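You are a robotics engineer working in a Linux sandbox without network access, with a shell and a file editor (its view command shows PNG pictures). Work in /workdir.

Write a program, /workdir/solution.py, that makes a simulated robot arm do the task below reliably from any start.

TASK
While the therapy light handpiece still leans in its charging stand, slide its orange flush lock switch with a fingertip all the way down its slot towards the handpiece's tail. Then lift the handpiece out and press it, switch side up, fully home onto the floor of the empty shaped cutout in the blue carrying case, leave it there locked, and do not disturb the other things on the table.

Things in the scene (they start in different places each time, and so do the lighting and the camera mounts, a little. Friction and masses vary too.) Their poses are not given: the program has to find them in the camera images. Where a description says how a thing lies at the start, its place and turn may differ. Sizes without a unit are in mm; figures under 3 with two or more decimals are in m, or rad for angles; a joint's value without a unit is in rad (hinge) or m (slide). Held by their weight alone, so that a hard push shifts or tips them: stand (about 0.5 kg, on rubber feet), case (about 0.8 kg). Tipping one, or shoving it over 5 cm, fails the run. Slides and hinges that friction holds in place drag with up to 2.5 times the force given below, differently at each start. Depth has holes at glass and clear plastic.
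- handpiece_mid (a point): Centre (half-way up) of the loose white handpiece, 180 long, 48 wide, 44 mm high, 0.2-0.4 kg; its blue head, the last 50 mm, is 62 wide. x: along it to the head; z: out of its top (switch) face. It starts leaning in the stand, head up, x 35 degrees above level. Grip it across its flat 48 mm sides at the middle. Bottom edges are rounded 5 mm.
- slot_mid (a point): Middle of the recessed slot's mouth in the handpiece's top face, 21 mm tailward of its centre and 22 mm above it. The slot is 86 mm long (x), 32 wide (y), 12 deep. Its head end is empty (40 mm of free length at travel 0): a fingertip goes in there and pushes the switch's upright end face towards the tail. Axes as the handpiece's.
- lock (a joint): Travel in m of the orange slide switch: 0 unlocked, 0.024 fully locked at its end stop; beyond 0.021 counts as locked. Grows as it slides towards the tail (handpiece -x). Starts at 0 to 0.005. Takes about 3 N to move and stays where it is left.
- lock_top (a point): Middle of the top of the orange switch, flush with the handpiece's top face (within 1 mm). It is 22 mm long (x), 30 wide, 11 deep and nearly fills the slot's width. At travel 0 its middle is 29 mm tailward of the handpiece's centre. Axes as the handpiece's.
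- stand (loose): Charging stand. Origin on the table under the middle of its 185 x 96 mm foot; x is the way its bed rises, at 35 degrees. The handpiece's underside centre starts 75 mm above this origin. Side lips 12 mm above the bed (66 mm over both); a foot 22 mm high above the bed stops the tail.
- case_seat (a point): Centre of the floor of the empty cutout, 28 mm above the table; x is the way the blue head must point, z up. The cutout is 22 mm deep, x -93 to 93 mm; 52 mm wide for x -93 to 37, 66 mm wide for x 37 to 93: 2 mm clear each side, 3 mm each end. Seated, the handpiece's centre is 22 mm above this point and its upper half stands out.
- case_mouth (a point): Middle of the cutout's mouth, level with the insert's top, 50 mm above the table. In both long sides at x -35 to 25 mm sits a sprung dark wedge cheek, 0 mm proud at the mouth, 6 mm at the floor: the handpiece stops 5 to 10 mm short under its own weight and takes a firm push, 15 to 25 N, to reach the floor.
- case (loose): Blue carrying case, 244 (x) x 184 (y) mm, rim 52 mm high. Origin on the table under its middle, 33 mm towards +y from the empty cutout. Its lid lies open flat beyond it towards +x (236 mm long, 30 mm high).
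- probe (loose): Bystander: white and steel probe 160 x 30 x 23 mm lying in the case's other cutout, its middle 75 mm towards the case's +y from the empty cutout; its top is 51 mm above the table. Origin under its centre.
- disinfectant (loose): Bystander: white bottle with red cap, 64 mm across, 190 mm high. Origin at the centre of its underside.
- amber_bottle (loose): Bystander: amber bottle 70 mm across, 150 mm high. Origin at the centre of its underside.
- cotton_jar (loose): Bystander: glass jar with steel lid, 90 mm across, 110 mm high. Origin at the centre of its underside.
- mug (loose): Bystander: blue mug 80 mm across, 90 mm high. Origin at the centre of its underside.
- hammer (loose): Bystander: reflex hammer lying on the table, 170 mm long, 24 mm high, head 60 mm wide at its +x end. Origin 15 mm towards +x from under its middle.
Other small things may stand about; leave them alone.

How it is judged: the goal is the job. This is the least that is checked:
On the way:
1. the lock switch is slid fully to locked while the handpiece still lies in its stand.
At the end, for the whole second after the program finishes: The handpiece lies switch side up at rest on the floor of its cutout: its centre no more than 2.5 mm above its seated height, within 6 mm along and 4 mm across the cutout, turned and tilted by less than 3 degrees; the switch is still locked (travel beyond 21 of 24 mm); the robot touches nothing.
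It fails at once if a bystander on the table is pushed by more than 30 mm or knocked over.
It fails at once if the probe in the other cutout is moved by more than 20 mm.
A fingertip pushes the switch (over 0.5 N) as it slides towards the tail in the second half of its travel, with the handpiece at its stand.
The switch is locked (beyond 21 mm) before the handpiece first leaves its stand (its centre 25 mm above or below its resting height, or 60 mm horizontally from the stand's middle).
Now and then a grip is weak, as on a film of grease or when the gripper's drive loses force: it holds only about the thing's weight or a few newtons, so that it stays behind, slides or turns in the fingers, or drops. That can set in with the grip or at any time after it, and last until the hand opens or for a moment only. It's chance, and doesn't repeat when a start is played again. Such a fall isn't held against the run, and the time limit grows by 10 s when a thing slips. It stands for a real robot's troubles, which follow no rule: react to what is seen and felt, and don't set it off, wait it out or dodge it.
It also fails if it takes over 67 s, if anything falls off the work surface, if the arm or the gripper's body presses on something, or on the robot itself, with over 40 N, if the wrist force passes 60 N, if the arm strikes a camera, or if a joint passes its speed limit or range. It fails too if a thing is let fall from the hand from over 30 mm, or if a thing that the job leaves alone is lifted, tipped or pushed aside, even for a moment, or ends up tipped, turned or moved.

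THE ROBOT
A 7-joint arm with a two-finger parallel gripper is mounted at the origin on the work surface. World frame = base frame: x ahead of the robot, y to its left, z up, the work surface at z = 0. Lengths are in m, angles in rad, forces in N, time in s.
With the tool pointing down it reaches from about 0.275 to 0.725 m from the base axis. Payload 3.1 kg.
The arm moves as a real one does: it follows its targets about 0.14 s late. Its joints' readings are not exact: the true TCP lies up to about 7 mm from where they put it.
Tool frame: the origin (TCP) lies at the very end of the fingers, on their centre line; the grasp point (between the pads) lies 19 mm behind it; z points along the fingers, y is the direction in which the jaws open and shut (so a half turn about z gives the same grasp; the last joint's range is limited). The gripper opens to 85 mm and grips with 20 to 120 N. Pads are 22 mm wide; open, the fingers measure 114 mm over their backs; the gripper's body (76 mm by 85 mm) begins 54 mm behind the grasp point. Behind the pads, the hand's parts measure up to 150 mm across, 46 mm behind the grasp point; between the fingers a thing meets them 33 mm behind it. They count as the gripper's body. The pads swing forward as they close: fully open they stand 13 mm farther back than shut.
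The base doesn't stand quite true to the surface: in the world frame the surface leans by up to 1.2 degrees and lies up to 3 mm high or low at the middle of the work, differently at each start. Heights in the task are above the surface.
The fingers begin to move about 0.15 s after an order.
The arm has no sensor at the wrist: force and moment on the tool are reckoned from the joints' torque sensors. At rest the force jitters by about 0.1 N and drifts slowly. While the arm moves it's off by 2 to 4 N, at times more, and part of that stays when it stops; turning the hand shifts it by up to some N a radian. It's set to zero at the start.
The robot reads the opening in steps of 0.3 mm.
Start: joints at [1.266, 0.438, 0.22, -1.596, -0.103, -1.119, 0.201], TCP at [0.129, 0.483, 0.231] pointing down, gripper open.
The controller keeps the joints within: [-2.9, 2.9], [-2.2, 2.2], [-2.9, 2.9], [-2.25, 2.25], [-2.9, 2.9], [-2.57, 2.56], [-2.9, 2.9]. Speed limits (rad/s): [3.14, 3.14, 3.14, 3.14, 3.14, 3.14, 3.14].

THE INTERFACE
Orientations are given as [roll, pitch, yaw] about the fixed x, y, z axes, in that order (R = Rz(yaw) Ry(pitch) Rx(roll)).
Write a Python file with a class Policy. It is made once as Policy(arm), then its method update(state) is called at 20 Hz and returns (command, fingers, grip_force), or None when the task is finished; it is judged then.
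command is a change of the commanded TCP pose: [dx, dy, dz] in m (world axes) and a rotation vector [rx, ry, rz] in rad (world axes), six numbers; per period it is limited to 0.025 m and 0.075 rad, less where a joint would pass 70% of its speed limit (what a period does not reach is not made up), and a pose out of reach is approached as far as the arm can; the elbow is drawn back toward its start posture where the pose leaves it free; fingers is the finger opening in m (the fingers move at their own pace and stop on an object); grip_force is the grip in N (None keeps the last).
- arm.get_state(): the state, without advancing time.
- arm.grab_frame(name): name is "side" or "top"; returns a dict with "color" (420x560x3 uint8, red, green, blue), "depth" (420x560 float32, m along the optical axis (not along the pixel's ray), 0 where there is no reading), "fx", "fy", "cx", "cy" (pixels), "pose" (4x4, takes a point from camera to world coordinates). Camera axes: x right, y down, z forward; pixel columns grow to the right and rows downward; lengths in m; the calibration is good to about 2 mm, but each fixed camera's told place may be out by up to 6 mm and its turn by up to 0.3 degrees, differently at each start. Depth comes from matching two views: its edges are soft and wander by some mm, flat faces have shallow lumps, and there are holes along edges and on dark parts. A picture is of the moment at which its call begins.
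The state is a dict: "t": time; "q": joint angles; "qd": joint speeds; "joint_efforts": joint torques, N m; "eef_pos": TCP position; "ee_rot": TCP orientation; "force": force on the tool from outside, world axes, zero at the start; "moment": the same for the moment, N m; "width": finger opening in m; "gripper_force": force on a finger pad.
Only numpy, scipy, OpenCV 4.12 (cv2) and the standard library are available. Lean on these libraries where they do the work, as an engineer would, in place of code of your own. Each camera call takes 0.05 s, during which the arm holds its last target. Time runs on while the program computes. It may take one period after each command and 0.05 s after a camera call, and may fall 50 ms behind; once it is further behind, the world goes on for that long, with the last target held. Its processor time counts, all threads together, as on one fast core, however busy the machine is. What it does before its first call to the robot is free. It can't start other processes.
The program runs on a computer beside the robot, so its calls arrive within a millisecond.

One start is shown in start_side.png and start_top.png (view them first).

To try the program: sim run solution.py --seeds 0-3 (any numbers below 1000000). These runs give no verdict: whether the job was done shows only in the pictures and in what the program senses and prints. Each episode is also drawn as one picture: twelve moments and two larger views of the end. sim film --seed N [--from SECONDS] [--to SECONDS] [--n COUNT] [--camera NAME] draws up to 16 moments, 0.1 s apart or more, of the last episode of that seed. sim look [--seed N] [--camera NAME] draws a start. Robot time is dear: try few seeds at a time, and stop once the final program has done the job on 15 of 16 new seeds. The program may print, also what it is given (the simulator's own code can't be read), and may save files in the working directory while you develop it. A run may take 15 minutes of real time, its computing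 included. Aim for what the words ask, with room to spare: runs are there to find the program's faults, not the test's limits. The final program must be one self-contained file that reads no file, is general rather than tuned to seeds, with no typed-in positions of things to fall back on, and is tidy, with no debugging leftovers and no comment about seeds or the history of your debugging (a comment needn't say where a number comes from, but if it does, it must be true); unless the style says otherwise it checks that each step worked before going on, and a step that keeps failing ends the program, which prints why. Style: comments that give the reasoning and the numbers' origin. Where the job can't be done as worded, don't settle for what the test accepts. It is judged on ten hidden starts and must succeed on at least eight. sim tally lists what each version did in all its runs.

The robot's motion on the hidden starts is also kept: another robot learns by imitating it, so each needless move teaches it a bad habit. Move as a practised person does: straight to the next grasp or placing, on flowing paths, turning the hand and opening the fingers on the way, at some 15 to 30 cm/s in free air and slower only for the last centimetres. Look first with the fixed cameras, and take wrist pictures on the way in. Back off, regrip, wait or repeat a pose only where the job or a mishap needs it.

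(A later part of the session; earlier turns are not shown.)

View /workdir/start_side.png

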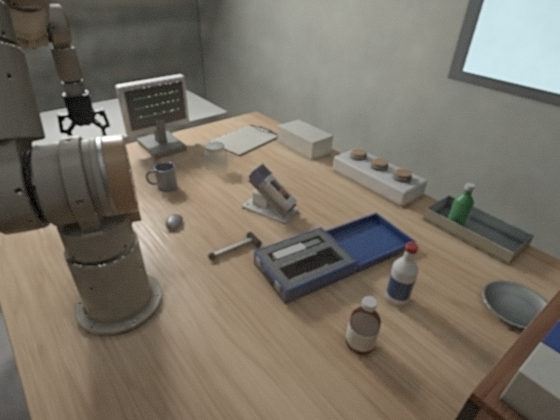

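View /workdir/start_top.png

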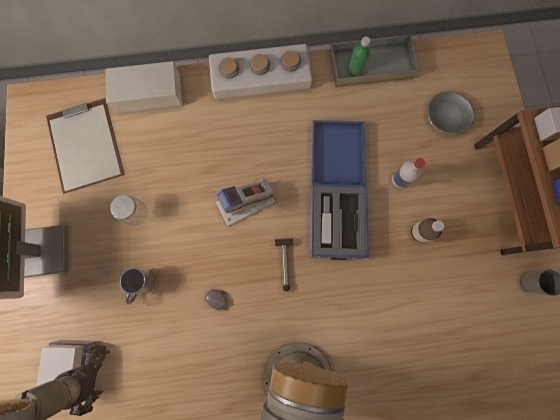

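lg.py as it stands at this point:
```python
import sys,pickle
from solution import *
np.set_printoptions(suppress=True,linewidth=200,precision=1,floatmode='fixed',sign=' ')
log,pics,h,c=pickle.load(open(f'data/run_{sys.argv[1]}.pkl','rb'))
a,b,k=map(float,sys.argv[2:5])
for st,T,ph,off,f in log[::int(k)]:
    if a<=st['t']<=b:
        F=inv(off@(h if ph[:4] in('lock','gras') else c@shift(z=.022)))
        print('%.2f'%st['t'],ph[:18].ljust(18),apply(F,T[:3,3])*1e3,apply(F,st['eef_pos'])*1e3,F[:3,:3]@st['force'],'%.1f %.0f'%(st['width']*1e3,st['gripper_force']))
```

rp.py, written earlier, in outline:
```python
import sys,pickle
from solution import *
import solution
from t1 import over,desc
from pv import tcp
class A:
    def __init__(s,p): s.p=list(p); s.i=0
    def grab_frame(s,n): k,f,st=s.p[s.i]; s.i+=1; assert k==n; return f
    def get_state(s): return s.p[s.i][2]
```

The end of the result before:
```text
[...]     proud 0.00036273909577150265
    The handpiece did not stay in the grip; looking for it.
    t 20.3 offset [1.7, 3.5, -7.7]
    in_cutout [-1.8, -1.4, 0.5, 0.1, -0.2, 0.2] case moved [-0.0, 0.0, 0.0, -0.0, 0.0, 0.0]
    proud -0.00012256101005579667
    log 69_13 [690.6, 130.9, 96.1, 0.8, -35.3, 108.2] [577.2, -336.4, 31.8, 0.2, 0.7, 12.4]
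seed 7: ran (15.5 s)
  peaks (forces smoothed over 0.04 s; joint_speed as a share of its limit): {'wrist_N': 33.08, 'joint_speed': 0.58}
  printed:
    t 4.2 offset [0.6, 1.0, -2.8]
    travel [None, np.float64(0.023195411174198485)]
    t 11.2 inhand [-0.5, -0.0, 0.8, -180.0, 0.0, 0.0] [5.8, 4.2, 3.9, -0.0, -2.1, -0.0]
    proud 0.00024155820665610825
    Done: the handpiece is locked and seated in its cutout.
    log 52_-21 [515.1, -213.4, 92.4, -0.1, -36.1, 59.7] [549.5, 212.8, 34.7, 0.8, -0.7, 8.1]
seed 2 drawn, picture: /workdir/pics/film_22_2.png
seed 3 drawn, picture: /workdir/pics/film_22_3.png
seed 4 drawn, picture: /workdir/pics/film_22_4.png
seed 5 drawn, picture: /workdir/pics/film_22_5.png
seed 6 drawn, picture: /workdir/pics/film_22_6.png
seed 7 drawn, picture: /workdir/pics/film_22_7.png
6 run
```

```bash
cd /workdir; python3 lg.py 60_15 3.1 4.9 1; python3 lg.py 60_15 8.4 12.4 2; echo;  python3 lg.py 60_15 16.4 17.8 1; echo; python3 lg.py 60_13 11.8 13.2 1; echo; python3 lg.py 69_13 11.6 15.6 2
```

```bash
cd /workdir; cat > wv.py <<'E'
from rp import *
ims=[]
for n in sys.argv[1:]:
    log,pics,a,S=load(n); T=tcp(pics[5][2]); vs=S.look_both(S.leaning); vs[0].pose[:3,3]+=pics[5][2]['eef_pos']-pics[4][2]['eef_pos']
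    W=fit_wrist(T,vs); print(n,[desc(inv(T)@fit_wrist(T,u))[:3] for u in (vs[:1],vs[1:],vs)])
    for v in vs: ims.append(over(v,[(wrist_edges(apply(inv(W),v.eye)),W)],apply(T,np.array([0,0,-.13])),54,4))
ims+=[ims[0]*0]*(-len(ims)%4)
cv2.imwrite('a.png',np.vstack([np.hstack(ims[i:i+4]) for i in range(0,len(ims),4)]))
E
python3 wv.py 60_15 60_13 52_-21 69_13
```

View /workdir/a.png

```text
3.11 lock/move          [  1.0   0.0  42.5] [ 0.4 -0.4 52.0] [ 0.7  0.0 -0.6] 0.0 0
3.16 lock/move          [  1.0   0.0  42.1] [  1.0   0.2  47.1] [ 1.0  0.7 -1.7] 0.0 0
3.21 lock/move          [ 1.0 -0.0 42.0] [  1.5   0.6  43.8] [ 1.4 -0.9 -2.0] 0.0 0
3.26 lock/move          [-3.8 -2.2 44.4] [-3.3 -1.6 44.4] [ 0.9 -1.3 -2.5] 0.0 0
3.41 lock/move          [-3.6 -2.1 43.6] [-1.8 -2.3 42.9] [ 2.7 -2.0 -1.2] 0.0 0
3.46 lock/move          [-3.2 -1.9 42.0] [-1.8 -2.3 42.8] [ 2.3 -2.4 -1.3] 0.0 0
3.51 lock/move          [-2.6 -1.6 39.8] [-1.6 -2.6 42.6] [ 2.2 -2.4 -1.2] 0.0 0
3.56 lock/move          [-1.9 -1.3 37.5] [-0.7 -2.8 42.2] [ 2.4 -2.3 -1.1] 0.0 0
3.61 lock/move          [-1.2 -1.0 35.1] [-0.1 -2.9 41.1] [ 2.9 -2.4 -1.2] 0.0 0
3.66 lock/move          [-0.6 -0.7 32.7] [-0.0 -3.0 39.6] [ 3.2 -2.1 -2.4] 0.0 0
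3.71 lock/move          [ 0.1 -0.4 30.3] [-0.3 -3.2 37.7] [ 2.5 -1.8 -1.4] 0.0 0
3.76 lock/move          [ 0.6 -0.2 28.1] [-1.0 -2.9 35.5] [ 2.7 -0.4 -2.0] 0.0 0
3.81 lock/move          [ 0.9 -0.1 26.2] [-1.8 -2.6 33.2] [ 2.2 -0.4 -1.4] 0.0 0
3.86 lock/move          [ 1.0 -0.0 24.6] [-2.3 -2.6 31.2] [ 2.1 -0.4 -1.7] 0.0 0
3.91 lock/move          [  1.0   0.0  23.1] [-2.3 -2.3 29.0] [ 2.0 -0.5 -3.1] 0.0 0
3.96 lock/move          [  1.0   0.0  21.6] [-1.8 -1.5 26.8] [ 2.1  0.1 -1.8] 0.0 0
4.01 lock/move          [  1.0   0.0  20.1] [-1.1 -0.8 24.8] [ 1.6 -0.6 -2.0] 0.0 0
4.06 lock/move          [  1.0   0.0  18.6] [-0.5 -0.3 23.1] [ 2.3 -0.3 -2.1] 0.0 0
4.11 lock/move          [  1.0   0.0  17.1] [-0.1  0.1 21.5] [ 1.5 -0.4 -0.9] 0.0 0
4.16 lock/move          [  1.0   0.0  15.6] [  0.3   0.3  20.0] [ 1.4 -0.3 -0.6] 0.0 0
4.21 lock/move          [  1.0   0.0  14.3] [  0.5   0.5  18.4] [ 1.5 -1.2 -0.8] 0.0 0
4.26 lock/move          [  1.0   0.0  13.5] [  0.6   0.8  16.9] [ 1.2 -1.5 -0.9] 0.0 0
4.31 lock/move          [  1.0   0.0  13.6] [  0.7   0.6  16.1] [  2.4   3.9  20.5] 0.0 10
4.36 lock/move          [  1.0   0.0  14.0] [  0.7   0.5  15.8] [  6.0   7.0  41.7] 0.0 21
4.41 lock/move          [  1.0   0.0  15.1] [  1.2   0.3  15.5] [  7.9   7.7  47.5] 0.0 24
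4.46 lock/move          [  1.0   0.1  17.1] [  1.7   0.0  15.1] [  7.4   6.5  45.0] 0.0 23
4.51 lock/move          [  0.9   0.2  20.1] [ 2.2 -0.2 14.8] [  6.6   4.5  42.4] 0.0 22
4.56 lock/move          [  0.9   0.2  24.0] [ 2.4 -0.2 14.6] [  6.8   2.8  43.9] 0.0 23
4.61 lock/move          [  0.9   0.3  28.3] [ 2.4 -0.1 14.6] [  8.9   0.1  39.5] 0.0 20
4.66 lock/move          [  0.8   0.3  32.6] [  2.4   0.1  14.9] [ 7.4 -6.5  8.1] 0.0 5
4.71 lock/move          [  0.9   0.3  36.2] [  0.8   3.3  15.6] [ 1.0 -0.3 -3.9] -0.0 1
4.76 lock/move          [  0.9   0.2  39.0] [  0.4   4.5  18.6] [ 2.1 -1.5 -1.9] -0.0 0
4.81 lock/move          [  0.9   0.1  40.7] [-0.1  4.9 23.2] [ 0.3 -1.3 -1.2] 0.0 0
4.86 lock/move          [  1.0   0.0  41.6] [  0.1   3.8  28.2] [ 1.3 -1.2 -1.3] 0.0 0
8.56 lock/move          [ 2.6 -0.2 37.3] [ 2.0 -0.7 37.5] [ 1.9 -0.7 -3.6] 0.0 0
8.66 lock/move          [ 2.0 -0.1 33.4] [ 2.1 -0.2 37.3] [ 1.6 -1.2 -3.1] 0.0 0
8.76 lock/move          [ 1.3 -0.0 28.6] [  2.5   0.2  37.1] [ 1.0 -1.1 -3.2] 0.0 0
8.86 lock/move          [ 1.0 -0.0 24.9] [ 2.6 -1.2 35.3] [ 0.7 -1.7 -1.8] 0.0 0
8.96 lock/move          [  1.0   0.0  21.9] [-0.3 -1.4 30.4] [ 0.8 -2.1 -0.9] 0.0 0
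9.06 lock/move          [  1.0   0.0  18.9] [-1.1  0.3 25.3] [ 0.4 -1.3 -1.6] 0.0 0
9.16 lock/move          [ 1.0 -0.0 15.9] [-0.8  2.1 21.2] [ 2.0 -0.4 -1.3] 0.0 0
9.26 lock/move          [ 1.0 -0.0 13.6] [  0.3   1.7  18.0] [ 1.8 -0.4 -0.7] 0.0 0
9.36 lock/move          [ 1.0 -0.0 13.0] [  1.3   0.7  15.0] [ 1.0 -0.5 -0.6] 0.0 0
9.46 lock/move          [  0.2   0.0  13.0] [  1.5   0.5  12.9] [ 1.2 -0.5  0.1] 0.0 0
9.56 lock/move          [-3.0 -0.0 13.0] [  1.6   0.2  12.4] [ 1.1 -0.5  0.1] 0.0 0
9.66 lock/move          [-7.0  0.0 13.0] [  2.7   0.2  11.8] [ 2.1 -1.5 -0.3] 0.0 0
9.76 lock/move          [-11.0  -0.0  13.0] [ 1.7 -0.7 11.8] [ 2.6 -2.5 -0.7] 0.0 0
9.86 lock/move          [-15.0   0.0  13.0] [-5.1 -0.5 12.0] [ 1.2 -2.4 -0.9] 0.0 0
9.96 lock/move          [-19.0  -0.0  13.0] [-10.1  -0.4  12.1] [ 4.6 -0.8 -1.2] 0.0 2
10.06 lock/move          [-23.0   0.0  13.0] [-13.5  -0.4  12.2] [ 5.2  0.6 -3.0] 0.0 2
10.16 lock/move          [-26.4  -0.0  13.0] [-18.1  -0.3  12.3] [ 4.9  0.5 -3.0] 0.0 2
10.26 lock/move          [-28.2  -0.0  13.0] [-22.5  -0.3  12.3] [ 4.7  0.9 -3.2] 0.0 2
10.36 lock/move          [-29.4   0.0  13.0] [-25.9  -0.4  12.4] [ 4.2  0.9 -2.9] 0.0 2
10.46 lock/move          [-30.6  -0.0  13.0] [-27.6  -0.4  12.5] [ 4.1  1.5 -1.9] 0.0 2
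10.56 lock/move          [-31.8  -0.0  13.0] [-28.6  -0.4  12.5] [ 4.5  1.3 -2.2] 0.0 2
10.66 lock/move          [-33.0   0.0  13.0] [-29.8  -0.4  12.5] [ 4.6  1.4 -2.2] 0.0 2
10.76 lock/move          [-34.2   0.0  13.0] [-31.1  -0.4  12.5] [ 5.8  2.1 -1.5] 0.0 3
10.86 lock               [-29.2  -0.4  12.4] [-31.2  -0.4  12.4] [ 9.8  2.9  1.4] 0.0 4
10.96 lock/move          [-25.4  -0.3  15.8] [-31.2  -0.4  12.4] [ 12.1   3.7   3.1] 0.0 5
11.06 lock/move          [-18.0  -0.1  22.5] [-31.1  -0.4  12.3] [ 8.2  1.9  5.2] 0.0 3
11.16 lock/move          [-13.3  -0.0  26.7] [-29.8   1.2  14.2] [ 0.1  1.0 -2.3] -0.0 0
11.26 grasp/move         [-12.6  -0.0  27.2] [-21.0  -0.0  21.2] [ 1.7  1.6 -1.3] 0.0 0
11.36 grasp/move         [-8.1  0.0 29.2] [-13.6  -1.5  25.7] [ 2.2  0.8 -0.3] 0.0 0
11.46 grasp/move         [-1.7 -0.0 32.2] [-11.9  -0.3  26.8] [ 1.5  0.8 -1.1] 5.9 0
11.56 grasp/move         [ 0.0 -0.0 33.0] [-7.4  0.2 28.9] [ 0.6  0.6 -2.1] 20.9 0
11.66 grasp/hold         [ 0.0 -0.0 33.0] [-0.6 -0.4 31.6] [ 2.5 -0.4 -3.5] 35.7 0
11.76 grasp/move         [ 0.0 -0.0 32.8] [ 1.3 -0.3 32.4] [ 2.0 -1.3 -2.9] 50.8 0
11.86 grasp/move         [  0.0   0.0  30.1] [ 0.7 -0.2 32.5] [ 2.0 -1.7 -3.1] 65.3 0
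11.96 grasp/move         [  0.0   0.0  22.8] [ 0.8 -0.1 32.5] [ 2.2 -1.3 -3.0] 72.1 0
12.06 grasp/move         [  0.0   0.0  13.1] [ 1.5 -0.4 31.3] [ 2.0 -1.4 -1.9] 72.1 0
12.16 grasp/move         [ 0.0 -0.0  5.1] [ 1.1 -1.7 23.4] [ 3.2 -0.8 -2.6] 72.1 0
12.26 grasp/move         [ 0.0  0.0  1.5] [-0.8 -0.7 12.9] [ 2.2 -0.6 -3.3] 72.1 0
12.36 grasp/move         [ 0.0  0.0  1.0] [-1.1  0.7  4.8] [ 3.1 -0.6 -1.7] 72.1 0

16.41 insert/move        [-3.0 -4.7 10.0] [-3.1 -4.4 14.5] [-0.5  5.3  0.4] 46.2 80
16.46 insert/press       [-3.1 -4.7  9.0] [-3.0 -4.3 13.2] [-0.3  5.3  4.2] 46.2 80
16.51 insert/press       [-3.1 -4.6  8.1] [-2.9 -4.6 12.1] [-0.4  7.1  7.1] 46.2 81
16.56 insert/press       [-3.2 -4.4  7.3] [-2.7 -4.7 11.2] [-0.5  7.8  9.4] 46.2 81
16.61 insert/press       [-3.3 -4.3  6.6] [-2.6 -4.7 10.3] [-0.0  8.5 11.0] 46.2 81
16.66 insert/press       [-3.3 -4.1  5.9] [-2.6 -4.7  9.5] [-0.2  8.4 12.2] 46.2 81
16.71 insert/press       [-3.4 -4.0  5.3] [-2.5 -4.7  8.8] [  0.0   8.0  13.9] 46.2 81
16.76 insert/press       [-3.5 -3.9  4.7] [-2.4 -4.7  8.2] [-0.1  8.0 14.8] 46.2 82
16.81 insert/press       [-3.5 -3.7  4.1] [-2.4 -4.7  7.6] [-0.3  7.4 16.2] 46.2 82
16.86 insert/press       [-3.6 -3.6  3.7] [-2.3 -4.6  7.1] [-0.4  7.2 17.2] 46.2 82
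16.91 insert/press       [-3.7 -3.5  3.2] [-2.3 -4.6  6.6] [-1.0  6.5 18.3] 46.2 82
16.96 insert/press       [-3.8 -3.5  2.8] [-2.2 -4.6  6.1] [-1.2  6.5 19.6] 46.5 82
17.01 insert/press       [-3.9 -3.4  2.4] [-2.2 -4.6  5.7] [-1.5  6.6 20.4] 46.5 82
17.06 insert/press       [-4.0 -3.3  2.1] [-2.2 -4.5  5.3] [-1.5  6.7 20.9] 46.5 82
17.11 insert/press       [-4.1 -3.2  1.8] [-2.1 -4.5  5.0] [-1.6  6.7 22.2] 46.5 82
17.16 insert/press       [-4.2 -3.1  1.6] [-2.2 -4.5  4.6] [-2.4  6.5 24.0] 46.5 83
17.21 insert/press       [-4.4 -2.9  1.5] [-2.2 -4.5  4.4] [-2.9  6.4 26.7] 46.5 83
17.26 insert/press       [-4.5 -2.8  1.5] [-2.3 -4.5  4.1] [-3.3  6.4 29.5] 46.5 83
17.31 finish/let_go      [-2.4 -4.5  3.8] [-2.4 -4.5  3.8] [-4.2  6.7 32.6] 46.5 84
17.36 finish/let_go/move [-2.4 -4.5  4.0] [-2.4 -4.6  3.7] [-4.6  7.3 36.5] 46.5 84
17.41 finish/let_go/move [-2.4 -4.5  4.9] [-2.4 -4.6  3.6] [-5.7  8.7 40.1] 46.5 85
17.46 finish/let_go/move [-2.4 -4.5  7.0] [-2.4 -4.6  3.6] [-7.9 10.8 44.6] 46.5 85
17.51 finish/let_go/move [-2.4 -4.5 11.0] [-3.4 -4.7  1.7] [ 1.4  4.3  0.7] 52.4 0
17.56 finish/let_go/move [-2.4 -4.5 16.8] [-4.9 -5.1  0.6] [-0.1  4.7 -0.9] 59.4 0
17.61 finish/let_go/move [-2.4 -4.5 24.5] [-3.4 -5.1  2.2] [ 2.8  5.1  1.0] 61.9 0
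17.66 finish/let_go/move [-2.5 -4.5 33.3] [-4.4 -4.7  4.5] [ 2.3  5.6 -1.0] 61.9 0
17.71 finish/let_go/move [-2.5 -4.5 42.1] [-5.8 -4.7  9.4] [ 1.8  5.5 -1.4] 61.9 0
17.76 finish/let_go/move [-2.5 -4.4 49.9] [-6.6 -4.7 16.4] [ 3.1  4.5 -1.3] 61.9 0

11.82 insert/press       [  1.3   1.7  12.1] [  1.9   2.4  16.2] [ 1.6  1.1 -0.5] 46.5 72
11.87 insert/press       [  1.3   1.7  11.1] [  1.3   2.2  14.7] [ 0.7  0.9 -1.5] 46.5 72
11.92 insert/press       [  1.3   1.7  10.1] [  0.9   2.0  13.5] [ 0.8  1.3  0.7] 46.5 72
11.97 insert/press       [ 1.3  1.8  9.1] [  1.0   1.9  12.7] [ 0.6  2.1  1.6] 46.5 73
12.02 insert/press       [ 1.3  1.8  8.1] [  1.1   1.8  11.8] [ 0.9  1.9  1.9] 46.5 73
12.07 insert/press       [ 1.3  1.8  7.1] [  1.2   1.6  11.0] [ 1.1  2.2  2.9] 46.5 73
12.12 insert/press       [ 1.3  1.9  6.1] [  1.3   1.5  10.2] [ 0.5  2.6  4.2] 46.5 73
12.17 insert/press       [ 1.3  2.0  5.1] [ 1.3  1.4  9.4] [ 0.1  3.2  6.2] 46.5 73
12.22 insert/press       [ 1.3  2.0  4.3] [ 1.4  1.4  8.5] [ 0.2  3.2  8.3] 46.5 73
12.27 insert/press       [ 1.3  2.1  3.5] [ 1.5  1.4  7.6] [ 0.1  3.1  8.9] 46.5 73
12.32 insert/press       [ 1.3  2.2  2.7] [ 1.6  1.4  6.8] [-0.0  3.1 10.1] 46.5 73
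12.37 insert/press       [ 1.4  2.3  2.0] [ 1.7  1.4  6.0] [  0.1   3.7  11.6] 46.5 74
12.42 insert/press       [ 1.4  2.3  1.3] [ 1.7  1.4  5.3] [  0.1   3.1  12.6] 46.5 74
12.47 insert/press       [ 1.4  2.4  0.6] [ 1.8  1.4  4.6] [-0.3  3.3 13.7] 46.5 74
12.52 insert/press       [ 1.4  2.5  0.0] [ 1.9  1.3  4.0] [  0.0   3.4  14.4] 46.5 74
12.57 insert/press       [ 1.4  2.6 -0.6] [ 2.0  1.3  3.4] [-0.4  3.3 15.3] 46.5 74
12.62 insert/press       [ 1.3  2.7 -1.1] [ 2.0  1.4  2.8] [-0.9  3.3 16.4] 46.5 74
12.67 insert/press       [ 1.3  2.7 -1.6] [ 2.1  1.4  2.3] [-1.3  2.8 17.5] 46.5 74
12.72 insert/press       [ 1.3  2.8 -2.0] [ 2.1  1.4  1.8] [-1.2  3.0 18.7] 46.5 74
12.77 insert/press       [ 1.3  2.9 -2.4] [ 2.2  1.4  1.4] [-1.4  3.2 19.3] 46.5 74
12.82 insert/press       [ 1.3  3.0 -2.8] [ 2.3  1.4  1.0] [-1.8  2.9 20.2] 46.5 74
12.87 insert/press       [ 1.2  3.1 -3.1] [ 2.3  1.4  0.6] [-1.9  3.3 22.6] 46.5 75
12.92 insert/press       [ 1.2  3.2 -3.2] [ 2.3  1.4  0.5] [-3.1  4.0 27.3] 46.5 75
12.97 insert/press       [ 1.0  3.4 -3.0] [ 2.3  1.3  0.5] [-4.4  5.3 34.9] 46.5 76
13.02 finish/let_go      [ 2.3  1.3  0.5] [ 2.3  1.3  0.5] [-5.6  6.2 40.8] 46.5 77
13.07 finish/let_go/move [ 2.3  1.3  0.6] [ 2.3  1.3  0.4] [-6.0  7.0 46.2] 46.5 77
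13.12 finish/let_go/move [ 2.3  1.3  1.5] [ 2.3  1.3  0.4] [-6.4  8.4 50.9] 46.5 78
13.17 finish/let_go/move [ 2.3  1.3  3.7] [ 2.3  1.3  0.4] [-6.5  9.1 51.9] 46.5 78

11.60 carry/move         [ 0.0 -0.0 52.2] [  1.0   2.1  57.1] [ 0.1 -2.3 -4.3] 46.5 72
11.75 insert/move        [-0.1 -0.1 50.7] [-2.1 -2.3 53.8] [-0.3 -2.4 -1.7] 46.5 72
11.85 insert/move        [-0.5 -0.4 45.2] [-1.9 -2.8 53.0] [ 0.4 -2.1 -2.1] 46.5 72
11.95 insert/move        [-1.0 -0.7 38.4] [-0.8 -2.3 50.8] [-0.2 -2.5 -2.1] 46.5 72
12.05 insert/move        [-1.3 -0.9 33.0] [-0.8 -1.5 44.5] [-0.7 -1.1 -1.9] 46.5 72
12.15 insert/move        [-1.3 -1.0 29.7] [-1.4 -0.7 36.9] [-1.5 -2.4 -3.9] 46.5 72
12.25 insert/move        [-1.3 -1.0 26.7] [-1.7 -0.5 31.5] [-1.5 -3.1 -3.5] 46.5 72
12.35 insert/move        [-1.3 -1.0 23.7] [-1.7 -1.1 28.8] [-1.9 -3.9 -1.5] 46.5 72
12.45 insert/move        [-1.3 -1.0 20.7] [-1.6 -1.4 26.3] [-1.7 -3.2 -0.8] 46.5 72
12.55 insert/move        [-1.3 -1.0 17.7] [-1.6 -1.3 23.3] [-0.1 -4.2 -0.4] 46.5 72
12.65 insert/move        [-1.3 -1.0 16.3] [-1.7 -1.0 20.6] [-0.3  0.5 10.4] 46.5 74
12.75 insert/move        [-1.4 -1.0 17.8] [-1.3 -0.4 18.9] [-1.0 -0.2  1.8] 46.5 73
12.85 insert/move        [-1.5 -1.0 22.8] [-1.2  0.1 16.0] [ 0.3 -0.9 -2.4] 46.5 72
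12.95 insert/move        [-1.7 -0.9 30.6] [-1.0 -0.5 16.1] [ 0.0 -0.1 -0.6] 46.5 73
13.05 insert/move        [-1.8 -0.9 37.2] [-3.4  0.5 17.9] [ 0.3 -3.2 -6.3] 46.5 72
13.15 insert/move        [-1.9 -0.9 40.1] [-3.6  0.1 26.9] [ 1.0 -2.3 -4.2] 46.5 72
13.25 insert/move        [-1.9 -0.9 40.6] [-2.0 -2.0 36.6] [ 1.0 -3.7 -1.7] 46.5 72
13.40 insert/move        [-2.1 -1.0 39.2] [-1.3 -1.7 40.3] [ 0.5 -3.5 -3.9] 46.5 72
13.50 insert/move        [-2.4 -1.4 34.5] [-1.2 -1.7 40.4] [ 0.3 -3.4 -4.0] 46.5 72
13.60 insert/move        [-2.5 -1.5 30.6] [-2.4 -2.0 39.8] [-1.1 -4.1 -1.9] 46.5 72
13.70 insert/move        [-2.5 -1.5 27.6] [-1.6 -0.9 34.7] [-0.4 -4.1 -3.7] 46.5 72
13.80 insert/move        [-2.5 -1.5 24.6] [-1.0 -0.5 32.4] [-0.3 -3.7 -2.2] 46.5 72
13.90 insert/move        [-2.5 -1.5 21.6] [-1.0 -1.9 30.9] [-0.1 -4.3 -2.6] 46.5 72
14.00 insert/move        [-2.5 -1.5 18.6] [-1.3 -2.8 28.3] [-0.0 -4.0 -3.0] 46.5 72
14.10 insert/move        [-2.5 -1.5 15.6] [-2.3 -2.0 23.0] [-0.5 -2.5 -3.1] 46.5 72
14.20 insert/move        [-2.5 -1.5 12.9] [-2.9 -0.9 18.5] [-0.5  1.6 -0.3] 46.5 73
14.30 insert/move        [-2.5 -1.5 11.7] [-2.6 -0.3 14.9] [ 0.4  2.6  1.4] 46.5 73
14.40 insert/press       [-2.5 -1.4 10.6] [-2.8 -0.8 12.6] [ 1.2  2.2  0.4] 46.5 73
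14.50 insert/press       [-2.5 -1.1  8.6] [-3.3 -1.8 11.4] [ 1.2  2.4  1.4] 46.5 73
14.60 insert/press       [-2.5 -0.8  6.6] [-3.6 -2.5 10.5] [ 0.2  3.3  4.3] 46.5 73
14.70 insert/press       [-2.5 -0.6  4.8] [-3.7 -2.7  9.0] [ 1.0  1.7  9.1] 46.5 73
14.80 insert/press       [-2.5 -0.5  3.2] [-3.7 -2.6  7.4] [  1.0   1.5  11.9] 46.5 74
14.90 insert/press       [-2.5 -0.2  1.8] [-3.7 -2.6  6.0] [  0.8   2.7  15.0] 46.5 74
15.00 insert/press       [-2.4  0.0  0.6] [-3.7 -2.6  4.8] [  1.0   2.3  16.5] 46.5 74
15.10 insert/press       [-2.4  0.2 -0.4] [-3.7 -2.6  3.8] [  1.1   2.3  18.2] 46.5 75
15.20 insert/press       [-2.4  0.5 -1.3] [-3.7 -2.6  3.0] [  1.3   2.2  20.4] 46.5 75
15.30 insert/press       [-2.4  0.6 -2.1] [-3.7 -2.6  2.2] [  1.0   1.8  21.7] 46.5 75
15.40 insert/press       [-2.4  0.8 -2.7] [-3.7 -2.5  1.6] [  1.6   1.9  23.1] 46.5 75
15.50 insert/press       [-2.3  1.0 -3.2] [-3.7 -2.5  1.1] [  1.7   1.8  26.4] 46.5 75
15.60 insert/press       [-2.3  1.2 -3.4] [-3.7 -2.5  1.0] [  1.2   2.5  29.2] 46.5 76
```

```text
60_15 [array([-7.5, -8.3, -4.1]), array([-5.9,  2.8, -4.9]), array([-4.9,  2.2, -2.6])]
60_13 [array([5.6, 7.6, 2.4]), array([ 2.1,  7.9, -1.1]), array([4.1, 9.1, 4. ])]
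52_-21 [array([ 3.3,  1.5, -4.7]), array([-0.5, -0.3, -6.1]), array([ 0.7, -0. , -2.9])]
69_13 [array([ 1.9,  2.5, -6.7]), array([-0.2, -0.4, -3.8]), array([-0.3, -0.3, -4.6])]
```

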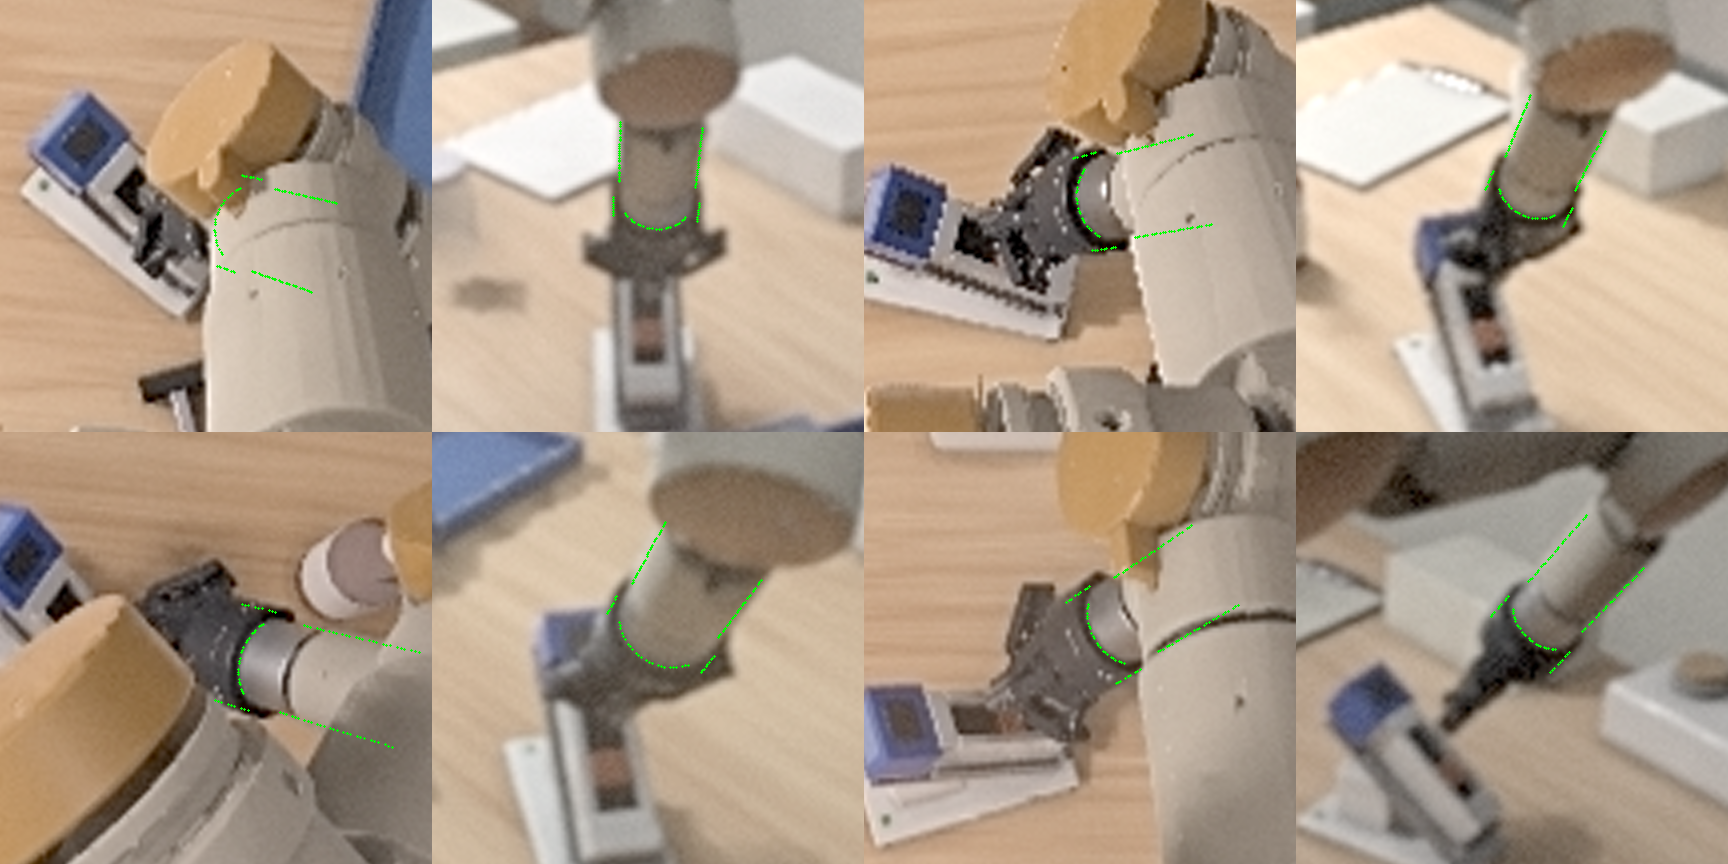

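```bash
cd /workdir; cat > ev.py <<'E'
from rp import *
import glob
OUT=Solid([(-122, 122, -59, 125, -28, 22)], [(-93, 93, -26, 26, 0, 60)],marking(rectangle(-122, 122, -59, 125), 24, ANY))
ims=[]
for fn in sys.argv[1:] or [f[9:-4] for f in sorted(glob.glob('data/run_*'))]:
    log,pics,a,S=load(fn)
    xs=[(apply(inv(o@S.leaning),st['eef_pos'])*1e3) for st,T,ph,o,f in log if ph[:4]=='lock'][-12:]
    P=[l for l in log if l[2]=='insert/press']; e=P[-1][0]
    k=max(i for i,p in enumerate(pics) if p[2]['t']<e['t']); a.i=k
    v=S.look('side',S.seat); v2=S.look('side',S.seat); a.i=2; v0=S.look('side',S.seat)
    fl=freedoms(np.eye(3)[:2],[UP]); C0,C1,C2=(fit(OUT,S.seat,[w],fl) for w in (v0,v,v2))
    mv=inv(C0)@C2
    truth=tcp(pics[k][2])@inv(tcp(e))@S.seat@mv@shift(z=.0215)
    T0=pose(S.seat[:3,:3],truth[:3,3]+[.002,-.002,0])
    T1=fit(HANDPIECE,T0,[v],freedoms(np.eye(3))); T2=fit(HANDPIECE,T1,[v],freedoms(np.eye(3),[T1[:3,1]]))
    st=solution.STAGES; solution.STAGES=[(g,0) for g,r in st]; T3=fit(HANDPIECE,T0,[v],freedoms(np.eye(3))); C3=fit(CASE,S.seat,[v0],freedoms(np.eye(3))); solution.STAGES=st
    Ts=fit(HANDPIECE,raised(S.seat,.022),[v2],freedoms(np.eye(3)))
    print(fn.ljust(7),'stop',min(xs,key=lambda x:x[0]).round(1),'casemv',desc(mv)[[0,1,5]],'F',(S.seat[:3,:3].T@(e['force']-pics[k][2]['force'])).round(0),'err',desc(inv(truth)@T1)[:3],desc(inv(truth)@T2)[[0,1,2,4]],'depthonly',desc(inv(truth)@T3)[:3],desc(inv(S.seat)@C3)[:3],'seated',desc(inv(S.seat@mv)@Ts)[:3],round(agreement(T1,[v]),2),round(agreement(raised(S.seat,.022),[v2]),2))
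    ims+=[over(v,[],T1[:3,3],36,6),over(v,[(HANDPIECE,T1)],T1[:3,3],36,6)]
ims+=[ims[0]*0]*(-len(ims)%4)
cv2.imwrite('a.png',np.vstack([np.hstack(ims[i:i+4]) for i in range(0,len(ims),4)][:4]))
E
python3 ev.py
```

View /workdir/a.png

```text
52_-21  stop [-30.4  -0.2  13. ] casemv [-0.2 -4.9 -0.1] F [-5.  4. 33.] err [-0.2  4.3  2.7] [-1.4  4.4  3.7  0.4] depthonly [ 2.7  2.6 -1. ] [ 1.  -0.5 -0.4] seated [-2.8  2.8 26.1] 0.77 0.79
55_13   stop [-32.9  -1.   12.6] casemv [-0.  -4.1  0.4] F [-5.  7. 32.] err [-0.5  2.2  1.9] [ 0.5  2.1  5.  -0.6] depthonly [-0.1  0.9  0.4] [ 0.   0.1 -0.4] seated [-2.4  2.8 22.9] 0.78 0.88
58_-26  stop [-30.9  -1.2  16.9] casemv [-9.8 -2.7  0.5] F [-3.  3. 35.] err [10.2  1.9  1.9] [9.8 1.4 2.3 0.2] depthonly [11.8  1.3 -0.6] [ 3.1 -0.  -0.5] seated [10.4  2.4 24.7] 0.81 0.85
60_13   stop [-33.3  -0.1  13.4] casemv [-0.4 -2.4 -0.1] F [-5.  5. 39.] err [1.8 1.9 1. ] [ 2.1  2.1  1.5 -1. ] depthonly [ 1.5  0.9 -0. ] [-0.4 -0.2 -0.5] seated [ 1.5  1.7 22.8] 0.88 0.89
60_15   stop [-31.2  -0.4  12.4] casemv [-0.5  0.7 -0.1] F [-6.  3. 34.] err [ 0.9 -0.7  5.5] [ 1.2 -0.4  5.2 -0.4] depthonly [ 1.3 -1.4  3.8] [-1.  -0.8 -0.6] seated [ 1.4 -0.1 23.3] 0.88 0.94
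69_13   stop [-30.4  -0.4  12.1] casemv [-0.3 -4.1  0.7] F [ 1.  6. 34.] err [-0.9  3.1 -0.1] [-0.6  3.3  0.1 -0.6] depthonly [-1.4 -6.  -1. ] [ 0.3 -0.9  0. ] seated [-1.4  2.3 22.7] 0.74 0.72
```

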